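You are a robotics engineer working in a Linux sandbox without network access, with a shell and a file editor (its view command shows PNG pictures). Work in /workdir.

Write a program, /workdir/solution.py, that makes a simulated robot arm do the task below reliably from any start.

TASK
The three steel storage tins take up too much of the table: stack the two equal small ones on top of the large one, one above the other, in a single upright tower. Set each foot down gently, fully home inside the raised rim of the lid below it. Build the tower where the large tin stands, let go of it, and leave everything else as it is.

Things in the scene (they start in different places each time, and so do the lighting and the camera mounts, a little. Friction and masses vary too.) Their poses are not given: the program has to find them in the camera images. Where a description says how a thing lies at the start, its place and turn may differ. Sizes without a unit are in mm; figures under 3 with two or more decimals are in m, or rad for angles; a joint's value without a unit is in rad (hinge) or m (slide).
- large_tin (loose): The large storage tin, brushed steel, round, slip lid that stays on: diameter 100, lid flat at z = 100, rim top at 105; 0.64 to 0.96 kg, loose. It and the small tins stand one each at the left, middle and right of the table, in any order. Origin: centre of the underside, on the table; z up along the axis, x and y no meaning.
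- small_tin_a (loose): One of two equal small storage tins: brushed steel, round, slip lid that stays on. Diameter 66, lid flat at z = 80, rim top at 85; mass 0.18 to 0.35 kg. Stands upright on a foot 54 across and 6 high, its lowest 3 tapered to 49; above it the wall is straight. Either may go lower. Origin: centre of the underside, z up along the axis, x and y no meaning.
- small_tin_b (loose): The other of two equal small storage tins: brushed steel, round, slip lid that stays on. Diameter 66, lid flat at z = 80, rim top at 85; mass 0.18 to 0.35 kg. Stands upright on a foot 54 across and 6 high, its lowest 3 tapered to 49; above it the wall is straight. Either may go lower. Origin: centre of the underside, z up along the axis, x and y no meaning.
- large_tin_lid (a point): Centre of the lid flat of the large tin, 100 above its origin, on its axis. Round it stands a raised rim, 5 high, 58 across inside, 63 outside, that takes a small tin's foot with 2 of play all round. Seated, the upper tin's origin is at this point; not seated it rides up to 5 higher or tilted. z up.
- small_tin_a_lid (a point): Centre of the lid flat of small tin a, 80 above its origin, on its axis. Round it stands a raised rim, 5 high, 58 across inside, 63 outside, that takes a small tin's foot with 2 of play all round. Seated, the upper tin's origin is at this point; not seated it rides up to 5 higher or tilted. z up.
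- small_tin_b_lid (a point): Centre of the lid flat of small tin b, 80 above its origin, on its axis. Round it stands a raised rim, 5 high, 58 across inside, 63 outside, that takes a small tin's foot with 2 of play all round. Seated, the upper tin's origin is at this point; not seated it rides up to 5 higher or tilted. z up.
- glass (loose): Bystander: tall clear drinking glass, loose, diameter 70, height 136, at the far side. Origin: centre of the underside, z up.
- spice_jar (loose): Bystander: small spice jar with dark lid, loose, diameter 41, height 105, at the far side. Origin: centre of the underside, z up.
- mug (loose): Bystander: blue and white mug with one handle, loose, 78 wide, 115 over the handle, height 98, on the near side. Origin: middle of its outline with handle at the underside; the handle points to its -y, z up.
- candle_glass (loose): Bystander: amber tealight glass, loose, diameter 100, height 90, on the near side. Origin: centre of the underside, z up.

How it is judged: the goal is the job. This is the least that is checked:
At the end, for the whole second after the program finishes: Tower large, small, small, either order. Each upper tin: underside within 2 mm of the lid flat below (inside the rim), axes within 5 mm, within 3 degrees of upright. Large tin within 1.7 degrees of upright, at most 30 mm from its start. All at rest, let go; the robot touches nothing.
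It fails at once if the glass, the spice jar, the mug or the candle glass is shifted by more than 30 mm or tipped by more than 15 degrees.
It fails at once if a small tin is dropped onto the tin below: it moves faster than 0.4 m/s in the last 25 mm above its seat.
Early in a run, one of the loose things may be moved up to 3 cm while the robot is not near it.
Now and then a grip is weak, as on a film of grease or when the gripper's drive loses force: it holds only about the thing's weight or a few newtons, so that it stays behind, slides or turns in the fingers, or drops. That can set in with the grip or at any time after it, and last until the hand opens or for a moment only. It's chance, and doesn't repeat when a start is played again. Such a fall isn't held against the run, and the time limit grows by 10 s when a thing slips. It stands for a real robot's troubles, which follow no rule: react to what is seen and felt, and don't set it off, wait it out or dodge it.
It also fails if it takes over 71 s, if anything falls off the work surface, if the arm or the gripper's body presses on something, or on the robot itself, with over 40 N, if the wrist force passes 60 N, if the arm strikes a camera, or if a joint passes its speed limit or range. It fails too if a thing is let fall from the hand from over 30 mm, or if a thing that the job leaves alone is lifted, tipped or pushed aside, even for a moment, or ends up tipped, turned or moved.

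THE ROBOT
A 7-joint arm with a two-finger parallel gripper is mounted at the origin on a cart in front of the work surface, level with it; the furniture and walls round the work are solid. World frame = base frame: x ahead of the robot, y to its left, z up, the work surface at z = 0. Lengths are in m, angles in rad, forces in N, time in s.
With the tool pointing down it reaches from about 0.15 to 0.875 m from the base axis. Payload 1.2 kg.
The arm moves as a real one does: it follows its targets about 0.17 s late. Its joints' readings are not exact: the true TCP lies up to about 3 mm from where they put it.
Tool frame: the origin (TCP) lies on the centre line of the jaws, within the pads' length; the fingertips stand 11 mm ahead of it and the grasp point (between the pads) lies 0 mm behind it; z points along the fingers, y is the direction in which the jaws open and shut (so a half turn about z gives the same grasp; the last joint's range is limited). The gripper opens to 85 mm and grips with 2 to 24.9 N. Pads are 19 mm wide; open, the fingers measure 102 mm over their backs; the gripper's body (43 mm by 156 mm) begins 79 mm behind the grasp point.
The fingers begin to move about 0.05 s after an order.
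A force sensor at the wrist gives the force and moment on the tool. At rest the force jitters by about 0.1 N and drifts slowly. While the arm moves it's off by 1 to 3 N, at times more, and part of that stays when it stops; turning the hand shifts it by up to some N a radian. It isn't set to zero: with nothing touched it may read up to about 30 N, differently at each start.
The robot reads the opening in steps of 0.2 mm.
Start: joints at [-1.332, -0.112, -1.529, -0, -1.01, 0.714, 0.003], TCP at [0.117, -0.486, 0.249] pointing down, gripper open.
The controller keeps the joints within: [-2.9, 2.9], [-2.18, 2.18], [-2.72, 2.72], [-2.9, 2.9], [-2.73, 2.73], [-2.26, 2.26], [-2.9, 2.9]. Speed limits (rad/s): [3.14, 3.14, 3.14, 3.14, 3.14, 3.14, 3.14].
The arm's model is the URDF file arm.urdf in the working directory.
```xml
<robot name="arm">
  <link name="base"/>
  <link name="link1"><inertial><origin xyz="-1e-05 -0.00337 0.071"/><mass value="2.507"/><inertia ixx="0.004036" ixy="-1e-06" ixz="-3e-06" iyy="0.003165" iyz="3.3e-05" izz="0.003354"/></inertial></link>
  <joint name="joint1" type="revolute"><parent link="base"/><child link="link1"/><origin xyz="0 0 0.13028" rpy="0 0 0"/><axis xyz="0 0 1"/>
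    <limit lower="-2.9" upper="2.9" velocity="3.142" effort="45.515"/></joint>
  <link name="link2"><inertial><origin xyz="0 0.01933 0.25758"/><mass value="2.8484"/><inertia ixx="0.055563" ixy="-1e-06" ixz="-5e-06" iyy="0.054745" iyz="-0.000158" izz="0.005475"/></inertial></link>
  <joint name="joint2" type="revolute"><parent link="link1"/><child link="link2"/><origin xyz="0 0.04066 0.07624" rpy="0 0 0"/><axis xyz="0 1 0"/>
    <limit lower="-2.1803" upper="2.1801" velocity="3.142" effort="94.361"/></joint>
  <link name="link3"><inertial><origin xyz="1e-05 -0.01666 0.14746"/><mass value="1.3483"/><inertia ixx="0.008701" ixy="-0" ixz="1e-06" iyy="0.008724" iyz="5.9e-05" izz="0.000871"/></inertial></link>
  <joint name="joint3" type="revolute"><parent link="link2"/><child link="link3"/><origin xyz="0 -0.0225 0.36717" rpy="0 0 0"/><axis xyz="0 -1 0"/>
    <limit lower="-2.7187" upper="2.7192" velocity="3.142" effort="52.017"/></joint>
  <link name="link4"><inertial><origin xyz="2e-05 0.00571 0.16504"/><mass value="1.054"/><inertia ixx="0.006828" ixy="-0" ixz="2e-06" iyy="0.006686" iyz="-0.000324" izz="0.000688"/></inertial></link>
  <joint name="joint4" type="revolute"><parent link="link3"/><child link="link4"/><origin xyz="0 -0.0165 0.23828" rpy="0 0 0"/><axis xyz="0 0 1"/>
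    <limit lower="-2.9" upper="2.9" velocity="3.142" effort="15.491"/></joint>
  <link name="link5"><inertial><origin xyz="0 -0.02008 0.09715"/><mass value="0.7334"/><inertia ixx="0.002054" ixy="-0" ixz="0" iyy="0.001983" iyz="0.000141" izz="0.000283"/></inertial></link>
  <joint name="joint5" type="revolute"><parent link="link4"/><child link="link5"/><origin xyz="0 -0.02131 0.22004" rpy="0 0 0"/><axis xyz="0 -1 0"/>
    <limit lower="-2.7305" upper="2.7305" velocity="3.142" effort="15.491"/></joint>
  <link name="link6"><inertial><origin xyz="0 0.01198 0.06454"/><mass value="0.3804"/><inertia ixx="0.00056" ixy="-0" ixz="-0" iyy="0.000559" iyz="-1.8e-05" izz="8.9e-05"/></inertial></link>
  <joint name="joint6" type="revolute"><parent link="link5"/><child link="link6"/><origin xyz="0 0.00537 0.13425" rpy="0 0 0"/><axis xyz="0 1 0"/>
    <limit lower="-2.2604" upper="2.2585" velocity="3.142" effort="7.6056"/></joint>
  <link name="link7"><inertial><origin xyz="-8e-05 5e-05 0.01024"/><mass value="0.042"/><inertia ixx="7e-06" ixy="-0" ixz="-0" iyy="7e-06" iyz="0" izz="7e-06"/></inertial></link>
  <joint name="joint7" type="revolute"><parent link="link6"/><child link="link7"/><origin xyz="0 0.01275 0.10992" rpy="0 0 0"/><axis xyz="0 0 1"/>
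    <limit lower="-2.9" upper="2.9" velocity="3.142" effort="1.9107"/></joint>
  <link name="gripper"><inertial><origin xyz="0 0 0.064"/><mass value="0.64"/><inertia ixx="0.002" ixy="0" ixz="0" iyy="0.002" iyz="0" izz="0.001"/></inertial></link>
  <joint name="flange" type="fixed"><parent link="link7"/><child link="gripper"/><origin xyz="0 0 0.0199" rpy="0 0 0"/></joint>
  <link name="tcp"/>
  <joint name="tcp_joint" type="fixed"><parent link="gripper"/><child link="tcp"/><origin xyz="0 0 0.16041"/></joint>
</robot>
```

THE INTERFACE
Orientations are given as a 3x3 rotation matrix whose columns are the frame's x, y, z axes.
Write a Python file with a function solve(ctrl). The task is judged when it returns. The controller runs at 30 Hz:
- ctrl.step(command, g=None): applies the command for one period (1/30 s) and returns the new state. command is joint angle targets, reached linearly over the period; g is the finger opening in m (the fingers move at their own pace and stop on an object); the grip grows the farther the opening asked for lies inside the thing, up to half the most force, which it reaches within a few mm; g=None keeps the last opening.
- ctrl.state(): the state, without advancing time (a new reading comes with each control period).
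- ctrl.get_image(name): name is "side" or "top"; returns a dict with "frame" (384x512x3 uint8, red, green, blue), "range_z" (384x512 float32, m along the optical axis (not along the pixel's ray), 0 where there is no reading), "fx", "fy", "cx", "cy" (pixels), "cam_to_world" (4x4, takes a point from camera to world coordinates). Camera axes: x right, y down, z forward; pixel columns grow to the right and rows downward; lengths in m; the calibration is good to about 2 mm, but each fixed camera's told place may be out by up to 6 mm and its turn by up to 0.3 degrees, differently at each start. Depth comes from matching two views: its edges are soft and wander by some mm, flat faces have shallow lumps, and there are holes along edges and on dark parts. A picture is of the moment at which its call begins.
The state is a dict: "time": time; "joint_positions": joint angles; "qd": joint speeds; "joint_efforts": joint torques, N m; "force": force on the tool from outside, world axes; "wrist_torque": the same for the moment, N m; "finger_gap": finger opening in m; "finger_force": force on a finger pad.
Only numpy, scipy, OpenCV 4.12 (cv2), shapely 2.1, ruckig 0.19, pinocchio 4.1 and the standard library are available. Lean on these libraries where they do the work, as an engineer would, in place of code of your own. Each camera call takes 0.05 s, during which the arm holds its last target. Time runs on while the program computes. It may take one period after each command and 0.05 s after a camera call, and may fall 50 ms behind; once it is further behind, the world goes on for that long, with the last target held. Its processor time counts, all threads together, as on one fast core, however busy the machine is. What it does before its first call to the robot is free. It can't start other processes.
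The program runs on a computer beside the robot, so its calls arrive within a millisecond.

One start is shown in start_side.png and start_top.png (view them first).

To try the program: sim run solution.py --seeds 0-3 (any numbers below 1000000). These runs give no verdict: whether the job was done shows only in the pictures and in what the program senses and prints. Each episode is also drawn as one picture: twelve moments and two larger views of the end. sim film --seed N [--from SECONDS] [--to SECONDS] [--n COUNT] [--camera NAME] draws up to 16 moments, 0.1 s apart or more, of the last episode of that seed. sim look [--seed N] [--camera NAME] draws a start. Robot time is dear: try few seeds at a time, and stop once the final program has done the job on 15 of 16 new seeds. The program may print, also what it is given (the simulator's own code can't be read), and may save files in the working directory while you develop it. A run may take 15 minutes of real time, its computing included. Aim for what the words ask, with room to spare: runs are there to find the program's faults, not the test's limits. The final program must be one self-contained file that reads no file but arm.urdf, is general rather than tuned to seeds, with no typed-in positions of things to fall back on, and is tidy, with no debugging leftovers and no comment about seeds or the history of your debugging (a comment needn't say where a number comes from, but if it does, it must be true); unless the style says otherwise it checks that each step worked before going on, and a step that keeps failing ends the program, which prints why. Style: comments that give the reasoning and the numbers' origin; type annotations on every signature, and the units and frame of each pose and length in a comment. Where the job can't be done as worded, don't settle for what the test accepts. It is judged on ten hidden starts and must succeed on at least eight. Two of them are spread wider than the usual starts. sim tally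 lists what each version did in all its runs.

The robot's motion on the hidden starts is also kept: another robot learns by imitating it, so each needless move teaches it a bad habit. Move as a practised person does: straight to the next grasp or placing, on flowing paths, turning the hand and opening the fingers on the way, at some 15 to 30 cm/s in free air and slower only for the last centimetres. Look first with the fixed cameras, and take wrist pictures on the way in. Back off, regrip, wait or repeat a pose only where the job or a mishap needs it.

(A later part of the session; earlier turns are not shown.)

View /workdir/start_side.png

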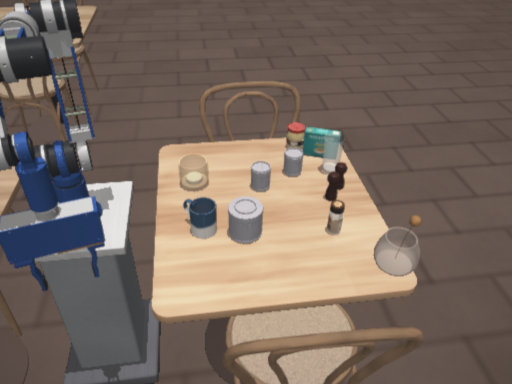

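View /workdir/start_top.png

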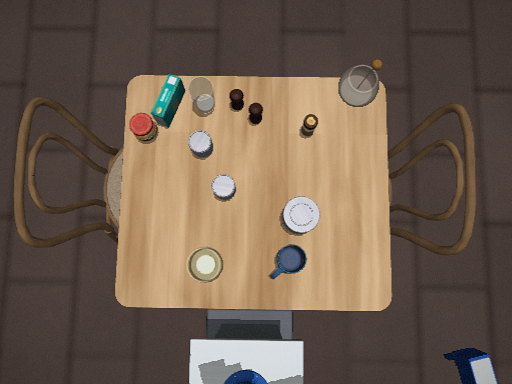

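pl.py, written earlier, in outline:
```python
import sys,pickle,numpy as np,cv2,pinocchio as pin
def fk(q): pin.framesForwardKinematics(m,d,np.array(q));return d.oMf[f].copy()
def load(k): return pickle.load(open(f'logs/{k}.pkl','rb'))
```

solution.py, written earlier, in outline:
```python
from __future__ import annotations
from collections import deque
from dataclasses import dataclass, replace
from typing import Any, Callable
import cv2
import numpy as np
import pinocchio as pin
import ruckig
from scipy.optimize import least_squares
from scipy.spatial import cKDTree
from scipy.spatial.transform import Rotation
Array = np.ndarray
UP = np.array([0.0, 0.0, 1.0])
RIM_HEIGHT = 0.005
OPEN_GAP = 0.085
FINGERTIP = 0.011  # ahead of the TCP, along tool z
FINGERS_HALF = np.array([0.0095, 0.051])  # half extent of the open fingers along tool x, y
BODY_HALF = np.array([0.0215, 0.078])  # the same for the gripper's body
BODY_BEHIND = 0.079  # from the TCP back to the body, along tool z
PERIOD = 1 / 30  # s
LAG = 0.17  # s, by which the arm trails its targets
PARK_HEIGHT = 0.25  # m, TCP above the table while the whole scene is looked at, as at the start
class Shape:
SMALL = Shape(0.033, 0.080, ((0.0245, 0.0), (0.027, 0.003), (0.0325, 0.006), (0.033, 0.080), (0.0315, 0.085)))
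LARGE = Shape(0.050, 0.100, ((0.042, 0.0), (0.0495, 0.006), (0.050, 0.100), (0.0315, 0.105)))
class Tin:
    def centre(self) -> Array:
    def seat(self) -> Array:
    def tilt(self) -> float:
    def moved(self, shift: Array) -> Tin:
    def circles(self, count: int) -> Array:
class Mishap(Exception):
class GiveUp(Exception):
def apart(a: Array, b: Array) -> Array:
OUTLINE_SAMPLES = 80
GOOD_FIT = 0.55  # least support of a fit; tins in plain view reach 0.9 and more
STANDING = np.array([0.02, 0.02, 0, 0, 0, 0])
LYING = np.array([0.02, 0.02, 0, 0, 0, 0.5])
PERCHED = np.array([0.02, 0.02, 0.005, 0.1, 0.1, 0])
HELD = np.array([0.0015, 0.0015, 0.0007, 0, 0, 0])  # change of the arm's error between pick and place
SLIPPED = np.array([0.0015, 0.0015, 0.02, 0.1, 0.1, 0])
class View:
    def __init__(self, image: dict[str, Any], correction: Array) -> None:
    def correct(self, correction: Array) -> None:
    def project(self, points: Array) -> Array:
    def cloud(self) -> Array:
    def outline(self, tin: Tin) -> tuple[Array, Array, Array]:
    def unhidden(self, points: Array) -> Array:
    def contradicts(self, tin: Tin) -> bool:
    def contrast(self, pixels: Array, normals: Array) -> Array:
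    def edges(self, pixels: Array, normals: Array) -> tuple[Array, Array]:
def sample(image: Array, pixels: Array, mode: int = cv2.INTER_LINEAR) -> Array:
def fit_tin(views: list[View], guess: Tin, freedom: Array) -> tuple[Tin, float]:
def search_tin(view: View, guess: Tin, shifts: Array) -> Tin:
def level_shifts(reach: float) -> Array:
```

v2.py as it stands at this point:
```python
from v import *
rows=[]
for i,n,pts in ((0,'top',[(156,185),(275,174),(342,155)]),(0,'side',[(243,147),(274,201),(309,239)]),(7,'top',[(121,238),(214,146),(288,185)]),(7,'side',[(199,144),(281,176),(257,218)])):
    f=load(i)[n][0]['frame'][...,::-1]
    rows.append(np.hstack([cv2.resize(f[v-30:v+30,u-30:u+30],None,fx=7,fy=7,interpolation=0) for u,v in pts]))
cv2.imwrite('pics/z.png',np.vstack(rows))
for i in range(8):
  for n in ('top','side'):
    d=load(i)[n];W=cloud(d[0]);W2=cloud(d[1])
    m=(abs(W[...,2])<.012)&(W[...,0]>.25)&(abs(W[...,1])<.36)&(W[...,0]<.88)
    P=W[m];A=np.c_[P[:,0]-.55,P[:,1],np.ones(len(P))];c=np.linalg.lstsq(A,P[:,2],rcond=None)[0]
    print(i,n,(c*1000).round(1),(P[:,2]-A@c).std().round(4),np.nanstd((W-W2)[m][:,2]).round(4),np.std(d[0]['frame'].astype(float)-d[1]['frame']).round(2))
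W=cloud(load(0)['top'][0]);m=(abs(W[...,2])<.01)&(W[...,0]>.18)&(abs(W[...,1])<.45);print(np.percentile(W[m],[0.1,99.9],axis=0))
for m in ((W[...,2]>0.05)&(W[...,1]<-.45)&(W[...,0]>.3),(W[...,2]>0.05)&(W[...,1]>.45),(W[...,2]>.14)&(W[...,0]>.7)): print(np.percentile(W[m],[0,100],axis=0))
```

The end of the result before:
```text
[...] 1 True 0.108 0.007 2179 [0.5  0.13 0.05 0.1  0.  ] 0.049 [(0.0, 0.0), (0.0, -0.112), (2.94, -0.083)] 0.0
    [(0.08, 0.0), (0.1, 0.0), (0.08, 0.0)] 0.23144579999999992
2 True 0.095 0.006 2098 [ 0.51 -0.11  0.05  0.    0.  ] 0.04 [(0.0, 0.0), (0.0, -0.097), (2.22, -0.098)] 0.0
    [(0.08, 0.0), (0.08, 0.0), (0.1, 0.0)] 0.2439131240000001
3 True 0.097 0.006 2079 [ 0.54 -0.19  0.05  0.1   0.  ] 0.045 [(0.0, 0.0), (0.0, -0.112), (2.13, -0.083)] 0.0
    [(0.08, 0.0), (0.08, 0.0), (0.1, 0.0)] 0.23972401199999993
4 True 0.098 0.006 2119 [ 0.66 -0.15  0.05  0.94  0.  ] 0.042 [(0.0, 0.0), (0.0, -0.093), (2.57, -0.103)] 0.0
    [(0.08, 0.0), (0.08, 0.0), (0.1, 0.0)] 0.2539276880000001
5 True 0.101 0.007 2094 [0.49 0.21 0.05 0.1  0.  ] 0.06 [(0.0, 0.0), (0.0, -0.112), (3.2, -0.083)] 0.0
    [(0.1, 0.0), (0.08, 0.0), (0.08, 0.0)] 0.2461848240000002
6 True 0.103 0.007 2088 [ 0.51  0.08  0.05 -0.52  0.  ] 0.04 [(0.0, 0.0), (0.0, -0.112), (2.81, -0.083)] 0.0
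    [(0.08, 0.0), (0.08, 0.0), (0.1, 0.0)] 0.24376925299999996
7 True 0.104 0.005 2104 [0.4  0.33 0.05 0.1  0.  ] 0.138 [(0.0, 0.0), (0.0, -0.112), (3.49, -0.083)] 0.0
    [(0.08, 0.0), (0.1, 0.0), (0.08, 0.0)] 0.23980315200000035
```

```bash
cd /workdir; sim run dev.py --seeds 0-4
```

```text
seed 0: ran (58.28 s, 0.28 s of it while the program computed)
  peaks (forces smoothed over 0.04 s; joint_speed as a share of its limit): {'wrist_N': 11.77, 'joint_speed': 0.38}
  printed:
       fit pick [0.2 0.5 0. ] tilt 0.000 sup 0.69
       fit check_held [0.2 0.2 0. ] tilt 0.000 sup 0.68
       fit check_held [0.3 0.1 0.2] tilt 0.048 sup 0.69
       fit check_held [-0.  -0.7 -0.2] tilt 0.000 sup 0.61
       fit check_held [ 0.3 -0.1 -3.3] tilt 0.019 sup 0.60
      seated t 7.0 dz -0.2 dxy [0.1 0.1] yaw 0.10 bias [-0.5 -0.4  0. ]
    7.2 s: the tin does not look seated
       fit pick [0.2 2.6 0. ] tilt 0.000 sup 0.70
       fit check_held [ 0.9 -0.2 -0. ] tilt 0.000 sup 0.61
       fit check_held [ 1.  -0.2 -0.2] tilt 0.024 sup 0.69
       fit check_held [-0.2  0.4  0.1] tilt 0.000 sup 0.37
       fit check_held [-0.3  0.1 -0.3] tilt 0.027 sup 0.42
    24.7 s: the foot does not go into the rim
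       fit hang_now [-0.6  0.3 -0.5] tilt 0.050 sup 0.60
       fit pick [ 0.6 -0.2  0. ] tilt 0.000 sup 0.90
       fit check_held [ 0.7 -0.   0. ] tilt 0.000 sup 0.94
       fit check_held [ 0.7 -0.1  1.9] tilt 0.073 sup 0.97
       fit check_held [ 1.1 -0.8 -0.2] tilt 0.000 sup 0.75
       fit check_held [ 1.3 -0.3 -1.9] tilt 0.056 sup 0.82
    41.4 s: the foot does not go into the rim
       fit hang_now [ 0.9 -0.3 -1.2] tilt 0.021 sup 0.61
       fit pick [1.1 0.  0. ] tilt 0.000 sup 0.76
       fit check_held [-0.  -0.4 -0.1] tilt 0.000 sup 0.72
       fit check_held [ 0.3  0.1 -1.1] tilt 0.071 sup 0.73
       fit check_held [ 0.9 -0.4 -0.1] tilt 0.000 sup 0.80
       fit check_held [ 1.  -0.2 -0.3] tilt 0.067 sup 0.94
      seated t 53.3 dz -0.1 dxy [1.7 5. ] yaw 0.94 bias [-2.9 -1.2  0. ]
    53.5 s: the tin does not look seated
    The tower stands.
    log 7114 t 56.93
seed 1: ran (51.34 s, 0.44 s of it while the program computed)
  peaks (forces smoothed over 0.04 s; joint_speed as a share of its limit): {'wrist_N': 5.39, 'joint_speed': 0.24}
  printed:
       fit pick [-0.1 -1.6  0. ] tilt 0.000 sup 0.73
       fit check_held [1.1 0.3 0.2] tilt 0.000 sup 0.51
       fit check_held [ 1.1 -0.1  1.3] tilt 0.015 sup 0.48
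       fit check_held [0.7 0.4 0.2] tilt 0.000 sup 0.70
       fit check_held [ 0.6 -0.1 -0.3] tilt 0.004 sup 0.69
      seated t 7.7 dz 0.1 dxy [-0.2  0.9] yaw 0.10 bias [3.6 1.8 0. ]
    7.9 s: the tin does not look seated
       fit pick [0.1 1.  0. ] tilt 0.000 sup 0.62
       fit check_held [ 0.6 -0.1 -0. ] tilt 0.000 sup 0.70
       fit check_held [ 0.8 -0.1  1.7] tilt 0.020 sup 0.70
       fit check_held [ 0.6 -0.6 -0.3] tilt 0.000 sup 0.61
       fit check_held [ 0.7 -0.1 -1.3] tilt 0.018 sup 0.58
      seated t 20.8 dz 2.2 dxy [1.9 4. ] yaw 0.10 bias [3.8 0.9 0. ]
    21.0 s: the tin does not look seated
       fit pick [0.2 1.8 0. ] tilt 0.014 sup 0.60
       fit pick [-0.9  0.2  0. ] tilt 0.000 sup 0.61
    32.1 s: the tin slipped out of the fingers
       fit pick [0.1 0.3 0. ] tilt 0.000 sup 0.63
       fit check_held [0.3 0.  0. ] tilt 0.000 sup 0.65
       fit check_held [ 0.3 -0.  -2. ] tilt 0.008 sup 0.64
       fit check_held [0.3 0.4 0.2] tilt 0.000 sup 0.69
       fit check_held [ 0.4 -0.   0.7] tilt 0.026 sup 0.64
      seated t 37.2 dz 0.2 dxy [-1.  2.] yaw 0.10 bias [3.6 0.1 0. ]
    37.4 s: the tin does not look seated
       fit pick [ 0.5 -0.8  0. ] tilt 0.038 sup 0.68
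    The tower stands.
    log 4877 t 50.04
seed 2: ran (35.1 s, 0.15 s of it while the program computed)
  peaks (forces smoothed over 0.04 s; joint_speed as a share of its limit): {'wrist_N': 8.95, 'joint_speed': 0.22}
  printed:
       fit pick [0.7 3.  0. ] tilt 0.000 sup 0.62
       fit check_held [1.1 0.5 0.1] tilt 0.000 sup 0.60
       fit check_held [0.6 0.  0.7] tilt 0.081 sup 0.65
    5.1 s: the tin has slid or turned in the fingers
       fit hang_now [0.4 0.  1. ] tilt 0.043 sup 0.56
       fit pick [ 0.1 -2.3  0. ] tilt 0.000 sup 0.71
       fit check_held [-0.2  0.2  0. ] tilt 0.000 sup 0.66
       fit check_held [-0.2  0.2  0. ] tilt 0.090 sup 0.69
    11.0 s: the tin has slid or turned in the fingers
       fit hang_now [-0.   0.2  0.3] tilt 0.048 sup 0.67
       fit pick [-0.9 -2.5  0. ] tilt 0.000 sup 0.74
       fit check_held [-0.2  0.2 -0. ] tilt 0.000 sup 0.68
       fit check_held [-0.1  0.2  0.2] tilt 0.082 sup 0.66
    15.5 s: the tin has slid or turned in the fingers
       fit hang_now [0.  0.1 0.2] tilt 0.053 sup 0.66
       fit pick [-0.9 -2.4  0. ] tilt 0.000 sup 0.73
       fit check_held [-0.2  0.3 -0. ] tilt 0.000 sup 0.66
       fit check_held [-0.1  0.2  0.2] tilt 0.086 sup 0.64
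    20.1 s: the tin has slid or turned in the fingers
       fit hang_now [0.1 0.2 0.3] tilt 0.057 sup 0.66
       fit pick [-0.9 -2.4  0. ] tilt 0.000 sup 0.71
       fit check_held [-0.3  0.2 -0. ] tilt 0.000 sup 0.66
       fit check_held [-0.2  0.2 -1.8] tilt 0.085 sup 0.65
    24.6 s: the tin has slid or turned in the fingers
       fit hang_now [0.1 0.1 0.5] tilt 0.058 sup 0.68
       fit pick [ 1.3 -2.3  0. ] tilt 0.000 sup 0.69
       fit check_held [-0.3  0.1 -0. ] tilt 0.000 sup 0.64
       fit check_held [-0.3  0.2 -2. ] tilt 0.088 sup 0.64
    29.2 s: the tin has slid or turned in the fingers
       fit hang_now [0.2 0.1 0.3] tilt 0.063 sup 0.67
       fit pick [ 0.9 -2.3  0. ] tilt 0.000 sup 0.70
       fit check_held [-0.2  0.2 -0. ] tilt 0.000 sup 0.65
       fit check_held [-0.2  0.2 -1.8] tilt 0.084 sup 0.62
    33.7 s: the tin has slid or turned in the fingers
    Giving up: too many mishaps, the last: the tin has slid or turned in the fingers.
    log 7596 t 33.71
seed 3: ran (37.79 s, 0.53 s of it while the program computed)
  peaks (forces smoothed over 0.04 s; joint_speed as a share of its limit): {'wrist_N': 7.91, 'joint_speed': 0.22}
  printed:
       fit pick [-0.4 -0.5  0. ] tilt 0.000 sup 0.71
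       fit check_held [-0.  -0.7 -0.3] tilt 0.000 sup 0.72
       fit check_held [ 0.1 -0.  -0.1] tilt 0.013 sup 0.75
       fit check_held [ 0.9 -0.5 -0.2] tilt 0.000 sup 0.70
       fit check_held [ 1.1 -0.1 -1.1] tilt 0.032 sup 0.76
      seated t 9.4 dz 1.6 dxy [2.6 5.9] yaw 0.10 bias [ 0.9 -2.6  0. ]
    9.6 s: the tin does not look seated
       fit pick [-1.8 -2.1  0. ] tilt 0.097 sup 0.53
       fit pick [ 1.3 11.8  0. ] tilt 0.000 sup 0.39
       fit check_held [-0.2 -0.5 -0.2] tilt 0.000 sup 0.74
       fit check_held [-0.1  0.   0.1] tilt 0.015 sup 0.71
       fit check_held [-0.3  0.1 -0. ] tilt 0.000 sup 0.74
       fit check_held [-0.2  0.1 -2. ] tilt 0.028 sup 0.73
      seated t 22.7 dz 1.8 dxy [1.  1.7] yaw 0.10 bias [ 0.9 -2.6  0. ]
    22.9 s: the tin does not look seated
       fit pick [-2.8 -1.   0. ] tilt 0.000 sup 0.66
       fit check_held [ 0.7 -0.3 -0.1] tilt 0.000 sup 0.60
       fit check_held [ 0.6 -0.1 -1.1] tilt 0.019 sup 0.62
       fit check_held [ 0.7 -0.1 -0. ] tilt 0.000 sup 0.64
       fit check_held [ 0.6 -0.  -0.1] tilt 0.009 sup 0.63
      seated t 32.6 dz -0.0 dxy [0.  0.8] yaw 0.10 bias [ 1.8 -4.2  0. ]
    32.8 s: the tin does not look seated
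    The tower stands.
    log 99 t 36.42
seed 4: ran (24.52 s, 0.27 s of it while the program computed)
  peaks (forces smoothed over 0.04 s; joint_speed as a share of its limit): {'wrist_N': 6.36, 'joint_speed': 0.27}
  printed:
       fit pick [-1.1  2.   0. ] tilt 0.000 sup 0.95
    5.0 s: the tin slipped out of the fingers
       fit pick [0.1 2.9 0. ] tilt 0.000 sup 0.91
       fit check_held [-0.7  0.5  0. ] tilt 0.000 sup 0.69
       fit check_held [-0.7  0.3  0.2] tilt 0.038 sup 0.69
       fit check_held [-0.1 -0.1 -0.1] tilt 0.000 sup 0.70
       fit check_held [ 0.1  0.1 -0.9] tilt 0.020 sup 0.74
      seated t 9.9 dz 0.1 dxy [0.6 0.8] yaw 0.84 bias [2.4 0.1 0. ]
    10.1 s: the tin does not look seated
       fit pick [-1.5  0.5  0. ] tilt 0.000 sup 0.50
       fit check_held [ 0.5 -0.1  0. ] tilt 0.000 sup 0.57
       fit check_held [ 0.6 -0.1 -2.2] tilt 0.014 sup 0.61
       fit check_held [-0.5  0.4  0. ] tilt 0.000 sup 0.48
       fit check_held [ 0.1  0.1 -0.6] tilt 0.031 sup 0.62
      seated t 20.0 dz 0.2 dxy [ 0.4 -1. ] yaw 0.10 bias [2.4 0.1 0. ]
    20.2 s: the tin does not look seated
    The tower stands.
    log 6777 t 23.22
seed 0 drawn, picture: /workdir/pics/film_14_0.png
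seed 1 drawn, picture: /workdir/pics/film_14_1.png
seed 2 drawn, picture: /workdir/pics/film_14_2.png
seed 3 drawn, picture: /workdir/pics/film_14_3.png
seed 4 drawn, picture: /workdir/pics/film_14_4.png
5 run
```

```bash
cd /workdir; cat > e5.py <<'E'
from solution import *
import pl,sys
class F:
    def __init__(s,im): s.im=im
    def state(s): return s.im[0][1]
    def get_image(s,n): return s.im[int(n=='side')][2]
def draw(v,t,txt='',S=6,W=60):
    c=v.project(t.centre).astype(int)-W//2;I=cv2.resize(v.rgb[c[1]:c[1]+W,c[0]:c[0]+W,::-1].astype('u1'),None,fx=S,fy=S,interpolation=0)
    P,u,n=v.outline(t);e,w=v.edges(u,n);w=w*v.unhidden(P)
    for q,q2,ww in zip(u,u+e[:,None]*n,w):
        cv2.circle(I,tuple(((q-c+.5)*S).astype(int)),1,(0,255,0),-1)
        if ww>.3: cv2.circle(I,tuple(((q2-c+.5)*S).astype(int)),1,(0,0,255),-1)
    cv2.putText(I,txt,(2,14),0,.5,(0,255,255));return I
def sheet(T,n=5):
    T=T+[0*T[0]]*(-len(T)%n);cv2.imwrite('pics/z.png',np.vstack([np.hstack(T[k:k+n]) for k in range(0,len(T),n)]))
if __name__=='__main__':
  T=[]
  for k in (7114,4877,7596,99,6777):
    st,im=pl.load(k);S=Stacker(F(im))
    for n,s,r in [x for x in im[3:] if x[0]=='side'][(4 if k==6777 else 0):][:5]:
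        v=View(r,S.corrections[n]);p=pl.fk(s['joint_positions']).translation
        g=Tin(SMALL,p-.052*UP,UP);t,sup=fit_tin([v],g,STANDING);T.append(draw(v,t,f"{k} {s['time']:.1f} {sup:.2f} {((t.base-g.base)*1e3).round(1)[:2]}"))
  sheet(T)
E
python3 e5.py; python3 pl.py 6777 0 11
```

View /workdir/pics/z.png

View /workdir/pics/p.png

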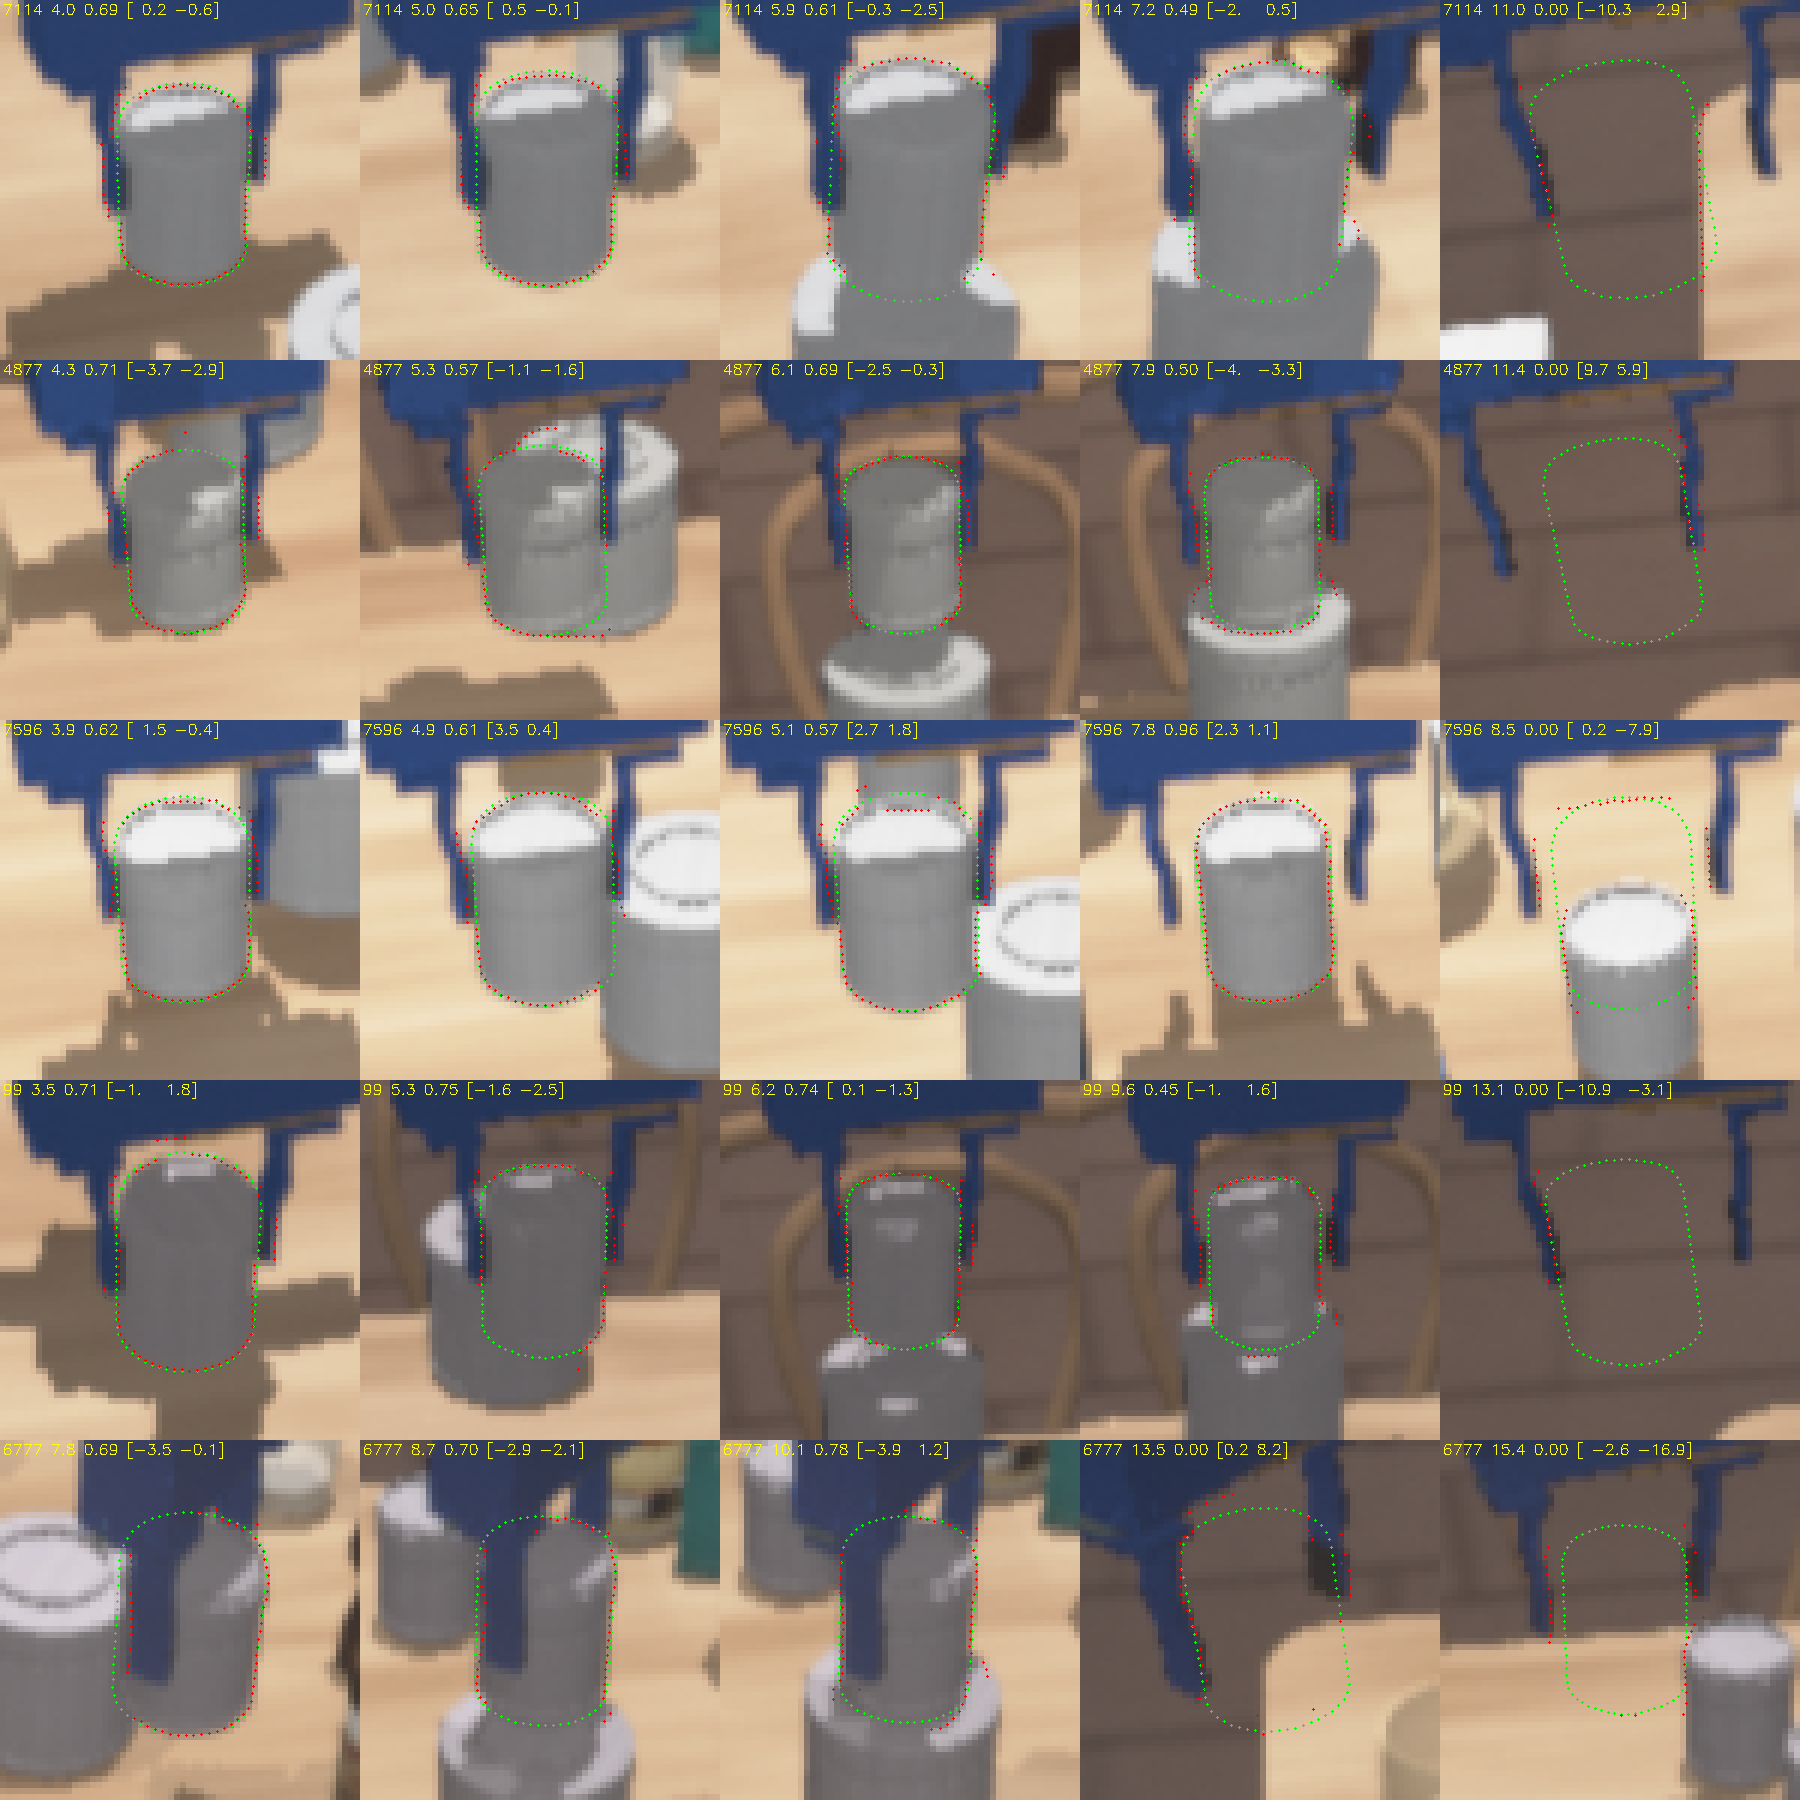

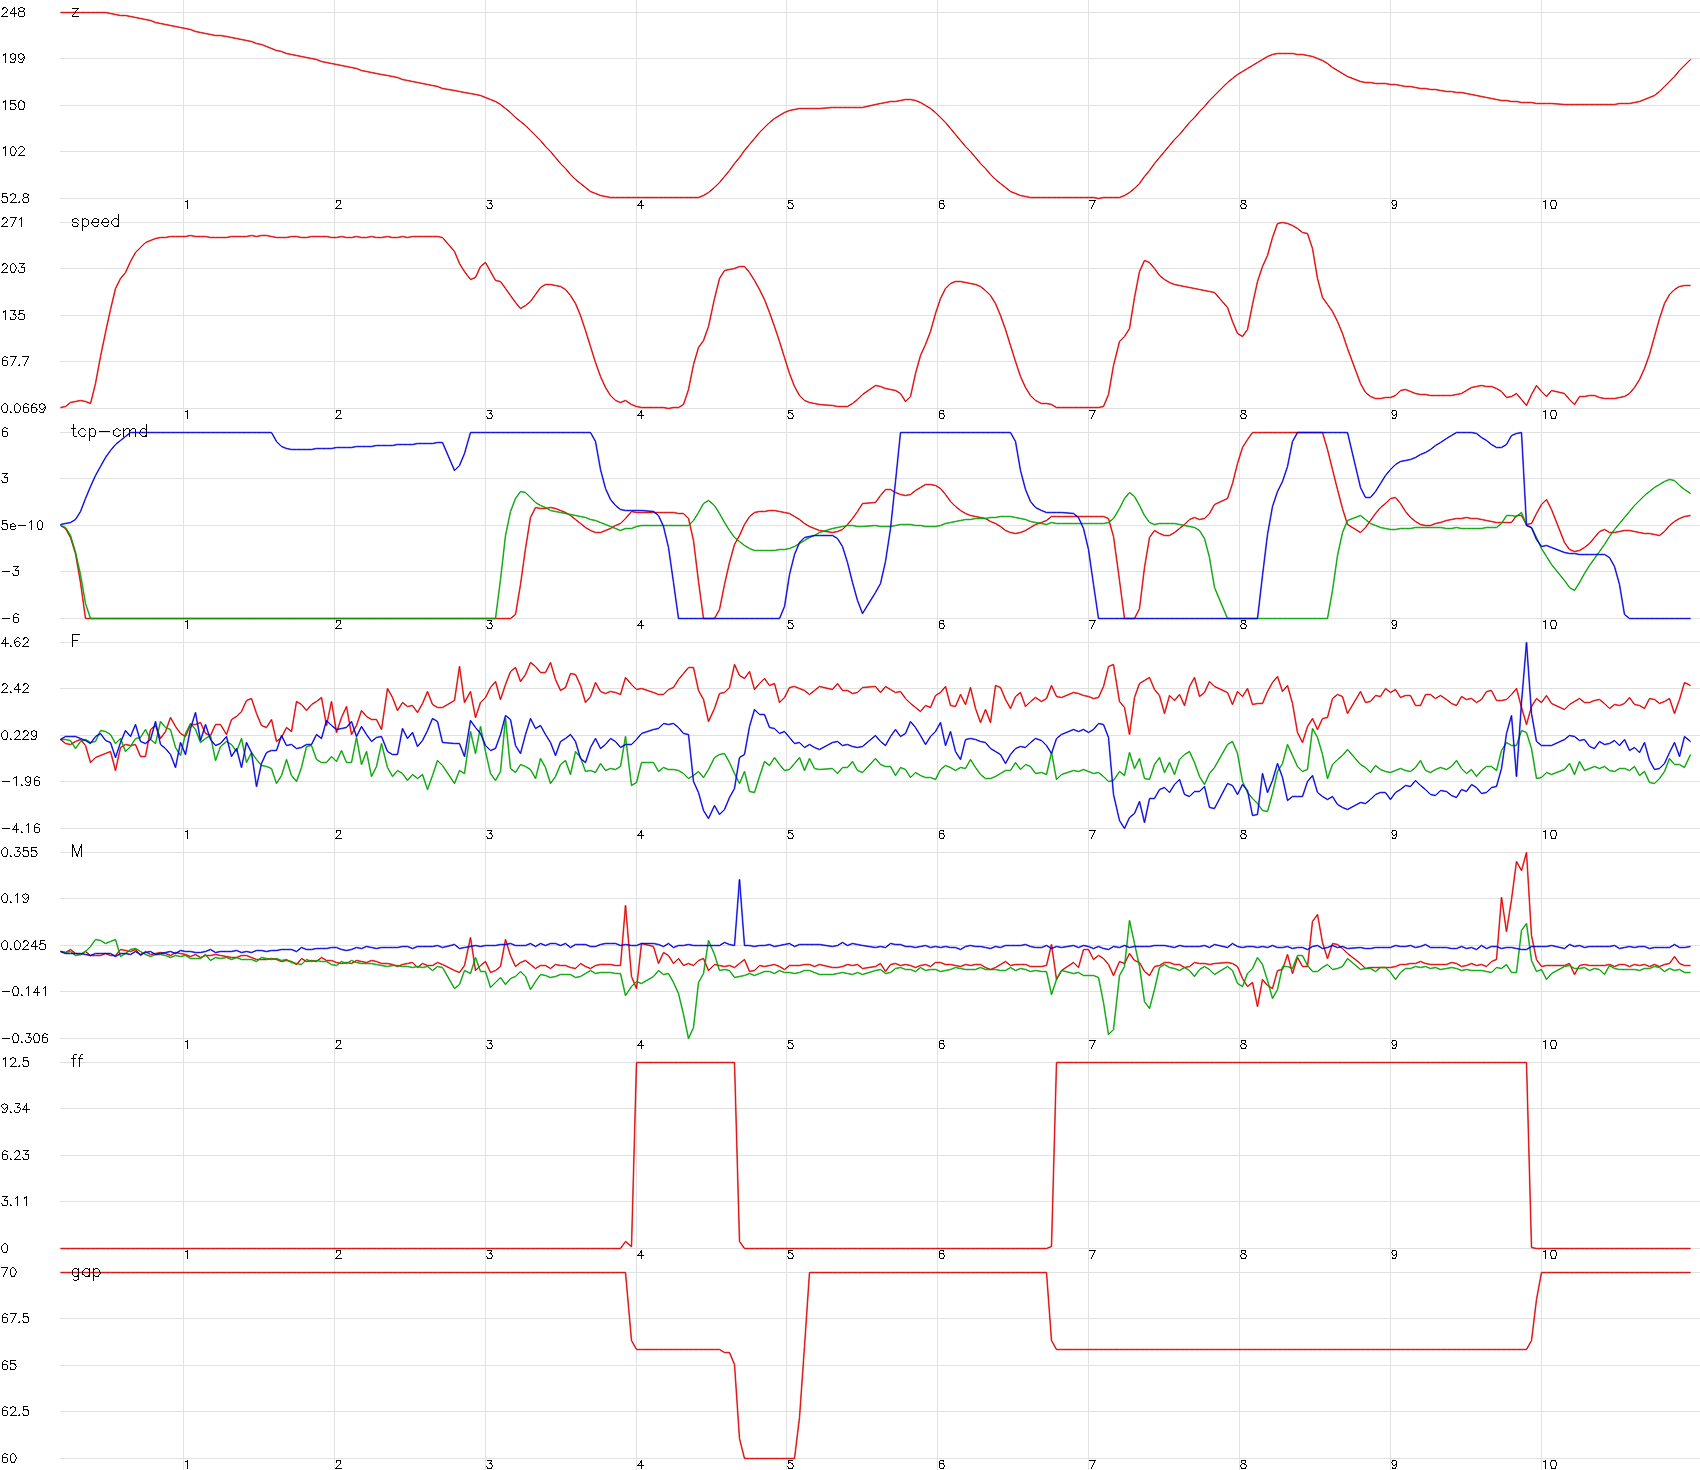

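```bash
cd /workdir; cat > e6.py <<'E'
from e5 import *
np.set_printoptions(suppress=True,linewidth=170)
st,im=pl.load(6777)
for s in st:
    if 6.9<s['time']<7.6 or 10.4<s['time']<11: print(round(s['time'],2),(pl.fk(s['cmd']).translation*1e3).round(1),((pl.fk(s['joint_positions']).translation-pl.fk(s['cmd']).translation)*1e3).round(1),((s['joint_positions']-s['cmd'])*1e3).round(1),s['qd'].round(2))
for k in (7114,4877,7596,99,6777):
    st,im=pl.load(k);t=np.array([s['time'] for s in st]);Q=np.array([s['joint_positions'] for s in st]);C=np.array([s['cmd'] for s in st])
    L=np.arange(0,.35,.005);print(k,'lag',[float(L[np.argmin([np.std(np.interp(t-l,t,C[:,j])-Q[:,j]) for l in L])].round(3)) for j in range(7)])
    S=Stacker(F(im));ev=[(0,'tins',[(x.base*1e3).round(1) for x in S.tower+S.loose])]
    for a,b in zip(st,st[1:]):
        if a['finger_force']<8<=b['finger_force']: ev.append((b['time'],'grip',(pl.fk(b['joint_positions']).translation*1e3).round(1)))
        if b['finger_force']<8<=a['finger_force']: ev.append((b['time'],'rel',(pl.fk(a['joint_positions']).translation*1e3).round(1)))
    for i,(n,s,r) in enumerate(im):
        if n=='top' and i:
            v=View(r,S.corrections[n]);ok=S.survey([v,View(im[i+1][2],S.corrections['side'])],True);ev.append((s['time'],f'top {ok} {len(S.tower)}',[(fit_tin([v],x,STANDING)[0].base*1e3).round(1) for x in S.tower+S.loose]))
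    for e in sorted(ev,key=lambda e:e[0]): print('   ',round(e[0],1),e[1],*e[2])
T=[]
for k in (7114,4877,7596,99,6777):
    st,im=pl.load(k);s=[x for x in im if x[0]=='side'];T+=[cv2.absdiff(s[0][2]['frame'],s[j][2]['frame'])[60:330,120:450] for j in (1,4)]
sheet(T,4)
E
python3 e6.py
```

View /workdir/pics/z.png

```text
6.93 [ 651.6 -152.9   52.3] [0.6 0.1 0.5] [ 0.2 -0.4  0.2  0.2  1.1  0.3 -0.2] [ 0. -0. -0.  0. -0. -0. -0.]
6.97 [ 651.6 -152.9   53. ] [ 0.6  0.1 -0.2] [ 0.1  0.1 -0.5  0.3  1.6 -0.4 -0.3] [ 0.  0.  0.  0.  0. -0.  0.]
7.0 [ 651.6 -152.9   54.4] [ 0.6  0.1 -1.6] [ 0.1  1.3 -1.8  0.3  2.6 -1.9 -0.3] [ 0.  0.  0. -0. -0.  0.  0.]
7.03 [ 651.6 -152.9   56.6] [ 0.6  0.1 -3.8] [ 0.2  3.1 -3.9  0.3  4.1 -4.4 -0.3] [-0.   -0.   -0.   -0.   -0.   -0.01  0.  ]
7.07 [ 651.6 -152.9   59.9] [ 0.6  0.1 -7.1] [ 0.2  5.8 -7.   0.3  6.  -8.4 -0.3] [-0.   -0.   -0.   -0.   -0.02 -0.02  0.  ]
7.1 [ 651.6 -152.9   64. ] [  0.6   0.1 -11.3] [  0.1   9.1 -11.    0.3   8.6 -13.2  -0.3] [ 0.    0.    0.    0.    0.    0.01 -0.  ]
7.13 [ 651.6 -152.9   68.9] [  0.4   0.1 -16.1] [  0.1  12.9 -15.8   0.3  11.7 -18.1   0.6] [-0.    0.    0.   -0.   -0.02  0.04  0.08]
7.17 [ 651.6 -152.9   74.3] [ -0.8   0.4 -21.4] [  0.2  16.9 -20.9   0.3  13.3 -22.   -0.1] [-0.   -0.01  0.01 -0.   -0.1   0.11 -0.02]
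7.2 [ 651.6 -152.9   79.9] [ -3.6   1.  -26.5] [  0.1  20.4 -26.1   0.3  12.2 -23.4  -0.2] [-0.   -0.03  0.03  0.   -0.16  0.18 -0.  ]
7.23 [ 651.6 -152.9   85.5] [ -6.6   1.7 -30.5] [  0.1  23.  -30.4   0.3  12.  -20.6  -0.2] [-0.   -0.06  0.07 -0.   -0.09  0.36  0.  ]
7.27 [ 651.6 -152.9   91.2] [ -8.4   2.1 -33. ] [  0.   24.2 -33.4   0.3  10.4 -21.2  -0.2] [-0.   -0.09  0.11 -0.   -0.09  0.17 -0.  ]
7.3 [ 651.6 -152.9   96.9] [ -7.6   1.9 -34.2] [ -0.   24.7 -35.1   0.3  11.9 -24.1  -0.2] [-0.   -0.11  0.16  0.   -0.02  0.1   0.  ]
7.33 [ 651.6 -152.9  102.5] [ -5.4   1.3 -34.1] [ -0.1  24.4 -35.5   0.3  14.3 -28.2  -0.2] [-0.   -0.13  0.2  -0.   -0.07  0.03 -0.  ]
7.37 [ 651.6 -152.9  108.2] [ -2.7   0.6 -33.2] [ -0.2  23.4 -35.2   0.3  15.4 -34.   -0.2] [-0.   -0.14  0.2   0.01  0.02  0.17  0.  ]
7.4 [ 651.6 -152.9  113.9] [ -0.8   0.1 -31.9] [ -0.2  22.2 -34.4   0.2  17.1 -35.6  -0.2] [ 0.   -0.14  0.23 -0.   -0.08  0.19 -0.  ]
7.43 [ 651.6 -152.9  119.5] [ -0.3   0.  -30.7] [ -0.2  20.7 -33.8   0.3  16.6 -35.4  -0.2] [-0.   -0.14  0.22  0.   -0.13  0.24  0.  ]
7.47 [ 651.6 -152.9  125.2] [ -0.5   0.1 -29.7] [ -0.2  19.3 -33.5   0.3  15.2 -34.6  -0.2] [ 0.   -0.13  0.21  0.   -0.12  0.23 -0.  ]
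7.5 [ 651.6 -152.9  130.9] [ -0.7   0.1 -29.1] [ -0.2  18.1 -33.7   0.3  14.6 -33.8  -0.2] [-0.   -0.12  0.21 -0.   -0.1   0.24  0.  ]
7.53 [ 651.6 -152.9  136.5] [ -0.7   0.1 -28.7] [ -0.2  17.  -34.1   0.3  14.2 -33.7  -0.2] [-0.   -0.12  0.21  0.   -0.09  0.22  0.  ]
7.57 [ 651.6 -152.9  142.2] [ -0.5   0.1 -28.3] [ -0.2  16.  -34.5   0.3  13.9 -34.2  -0.2] [ 0.   -0.11  0.21 -0.01 -0.09  0.21 -0.  ]
10.42 [614.4 -34.  153. ] [-0.3 -1.2 -1.9] [-1.6  0.2 -3.4 -0.8  0.6 -3.3 -0.4] [ 0.02 -0.    0.    0.   -0.01  0.    0.  ]
10.45 [614.4 -34.  153.2] [-0.5 -0.8 -2.1] [-0.8  0.3 -3.7 -0.7  0.4 -3.3 -0.3] [ 0.02  0.    0.01  0.   -0.    0.01  0.  ]
10.48 [614.4 -34.  153.9] [-0.5 -0.3 -2.7] [-0.2  0.6 -4.4 -0.6  0.7 -3.8 -0.3] [ 0.02  0.    0.01  0.    0.    0.01 -0.  ]
10.52 [614.4 -34.  155.3] [-0.4  0.1 -3.8] [ 0.5  1.3 -5.9 -0.5  1.5 -5.2 -0.3] [ 0.02 -0.    0.02  0.   -0.    0.01 -0.  ]
10.55 [614.4 -34.  157.6] [-0.3  0.5 -5.8] [ 1.1  2.3 -8.5 -0.4  2.6 -7.6 -0.2] [ 0.02  0.    0.02  0.   -0.01  0.02  0.  ]
10.58 [614.4 -34.  160.8] [-0.3  0.9 -8.6] [  1.6   3.7 -12.2  -0.4   4.1 -10.9  -0.2] [ 0.02 -0.    0.03  0.   -0.02  0.04  0.  ]
10.62 [614.4 -34.  165. ] [ -0.4   1.2 -12. ] [  2.2   5.6 -16.7  -0.3   5.7 -14.9  -0.2] [ 0.02  0.    0.05  0.   -0.03  0.06  0.  ]
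10.65 [614.4 -34.  169.8] [ -0.5   1.6 -15.8] [  2.7   7.6 -21.6  -0.3   7.4 -19.2  -0.2] [ 0.02  0.    0.08  0.   -0.03  0.08  0.  ]
10.68 [614.4 -34.  175.2] [ -0.5   1.9 -19.5] [  3.2   9.6 -26.4  -0.2   9.  -23.4  -0.1] [ 0.01 -0.    0.11  0.   -0.05  0.1   0.  ]
10.72 [614.4 -34.  180.8] [ -0.5   2.2 -23. ] [  3.6  11.5 -30.8  -0.1  10.5 -27.2  -0.1] [ 0.01 -0.01  0.13  0.   -0.05  0.12  0.  ]
10.75 [614.4 -34.  186.5] [ -0.6   2.4 -25.6] [  4.   12.7 -34.5  -0.1  11.3 -30.2  -0.1] [ 0.01 -0.04  0.17  0.   -0.07  0.16  0.  ]
10.78 [614.4 -34.  192.1] [ -0.6   2.6 -27.3] [  4.3  13.1 -37.3  -0.1  11.8 -32.4  -0.1] [ 0.01 -0.05  0.2   0.   -0.07  0.18  0.  ]
10.82 [614.4 -34.  197.8] [ -0.4   2.8 -28.3] [  4.6  12.9 -39.2  -0.1  12.3 -34.2  -0.1] [ 0.01 -0.06  0.22 -0.   -0.06  0.19 -0.  ]
10.85 [614.4 -34.  203.5] [ -0.1   2.9 -28.6] [  4.7  12.3 -40.5  -0.   12.7 -35.6  -0.1] [-0.   -0.07  0.24  0.   -0.07  0.2   0.  ]
10.88 [614.4 -34.  209.1] [  0.2   2.9 -28.6] [  4.6  11.4 -41.5   0.1  12.8 -36.7  -0.1] [-0.01 -0.07  0.25 -0.   -0.08  0.22  0.  ]
10.92 [614.4 -34.  214.8] [  0.4   2.6 -28.4] [  4.2  10.4 -42.2  -0.   12.7 -37.5  -0.1] [-0.01 -0.06  0.26 -0.   -0.08  0.22 -0.  ]
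10.95 [614.4 -34.  220.5] [  0.5   2.3 -28.1] [  3.7   9.3 -42.9  -0.   12.4 -38.1  -0.1] [-0.01 -0.06  0.27  0.   -0.08  0.23  0.  ]
10.98 [614.4 -34.  226.1] [  0.6   2.  -27.9] [  3.3   8.2 -43.6  -0.   12.1 -38.7  -0.1] [-0.01 -0.06  0.27 -0.   -0.08  0.23  0.  ]
7114 lag [0.16, 0.165, 0.17, 0.3, 0.165, 0.16, 0.155]
    0 tins [ 657.7 -251.6    0. ] [572.3 270.6   0. ] [605.3 -62.5   0. ]
    3.9 grip 605.0 -62.5 52.9
    7.1 rel 657.2 -251.3 152.9
    10.9 top True 2 [ 658.1 -251.9    0. ] [ 657.3 -251.1  100. ] [581.9 283.6   0. ]
    14.4 grip 580.6 283.0 52.9
    28.1 rel 752.8 -326.8 52.8
    31.9 grip 751.4 -323.7 52.7
    44.7 rel 539.9 -247.4 55.7
    48.2 grip 540.4 -246.3 52.8
    53.4 rel 654.4 -250.8 232.7
    56.8 top True 3 [ 657.8 -253.     0. ] [ 654.8 -253.6  100. ] [ 657.1 -251.9  180. ]
4877 lag [0.16, 0.165, 0.17, 0.345, 0.165, 0.165, 0.155]
    0 tins [559.8 299.7   0. ] [ 567.5 -267.1    0. ] [503.  127.8   0. ]
    4.3 grip 503.9 128.0 52.9
    7.8 rel 562.3 300.0 152.8
    11.4 top True 2 [559.9 299.9   0. ] [558.7 299.1 100. ] [ 558.8 -285.7    0. ]
    14.9 grip 562.6 -283.8 52.9
    20.8 rel 564.6 301.2 235.2
    23.9 top True 2 [559.9 299.9   0. ] [558.6 299.3 100. ] [560.2 295.9 178.7]
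    26.8 grip 562.9 295.6 231.6
    30.2 rel 504.5 195.0 51.4
    31.1 grip 503.9 194.8 50.2
    31.8 rel 503.4 194.6 92.7
    33.6 grip 503.9 194.3 52.7
    37.3 rel 561.3 296.2 232.7
    40.4 top True 2 [559.9 299.9   0. ] [558.6 299.  100. ] [557.4 294.3 179.8]
    43.2 grip 561.6 295.9 232.6
    43.9 rel 558.7 293.7 265.4
    49.9 top True 3 [559.9 299.9   0. ] [558.  299.3 100. ] [559.3 298.5 180. ]
7596 lag [0.165, 0.17, 0.165, 0.345, 0.16, 0.16, 0.16]
    0 tins [610.2 -17.2   0. ] [578.5 266.    0. ] [ 510.7 -110.1    0. ]
    3.9 grip 519.3 -82.8 52.7
    7.4 rel 464.9 -71.4 52.7
    9.7 grip 465.4 -71.7 52.6
    13.3 rel 465.0 -70.9 52.5
    14.2 grip 464.3 -70.7 51.0
    17.8 rel 465.0 -70.8 50.9
    18.8 grip 464.2 -70.6 50.9
    22.4 rel 464.9 -70.8 50.8
    23.3 grip 464.1 -70.6 50.8
    26.9 rel 464.9 -70.8 50.6
    27.9 grip 464.0 -70.5 50.8
    31.4 rel 464.9 -70.8 50.6
    32.4 grip 463.5 -70.8 50.3
99 lag [0.16, 0.16, 0.175, 0.345, 0.16, 0.16, 0.155]
    0 tins [557.4 303.6   0. ] [547.3  50.    0. ] [ 543.4 -192.3    0. ]
    3.4 grip 543.9 -193.0 52.8
    9.5 rel 559.8 307.4 154.6
    13.1 top True 1 [557.5 303.9   0. ] [547.3  50.    0. ] [558.6 298.5 102.7]
    15.9 grip 559.0 300.8 155.4
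    18.7 rel 564.7 184.4 53.8
    19.8 grip 563.7 190.3 52.0
    22.8 rel 558.9 303.6 153.6
    26.4 top True 2 [557.6 303.9   0. ] [557.9 303.9 100. ] [547.2  50.1   0. ]
    29.2 grip 548.8 47.4 52.8
    32.6 rel 559.8 302.5 232.8
    35.7 top False 2 [557.6 303.9   0. ] [557.6 303.6 100. ] [548.9  53.4   0. ]
    36.2 top True 3 [557.6 303.9   0. ] [557.6 303.4 100. ] [557.9 302.7 180. ]
6777 lag [0.16, 0.16, 0.175, 0.345, 0.165, 0.165, 0.16]
    0 tins [611.5 -34.2   0. ] [ 656.  -153.5    0. ] [612.8 201.9   0. ]
    4.0 grip 656.8 -153.5 52.9
    4.7 rel 654.8 -154.3 88.6
    6.8 grip 652.1 -152.8 52.8
    9.9 rel 614.4 -34.0 152.9
    13.4 top True 2 [611.7 -34.2   0. ] [611.6 -35.5 100. ] [604.2 218.    0. ]
    16.6 grip 607.1 218.9 52.9
    20.0 rel 614.9 -37.9 233.0
    23.0 top True 3 [612.  -34.3   0. ] [612.2 -35.5 100. ] [610.3 -37.3 180. ]
```

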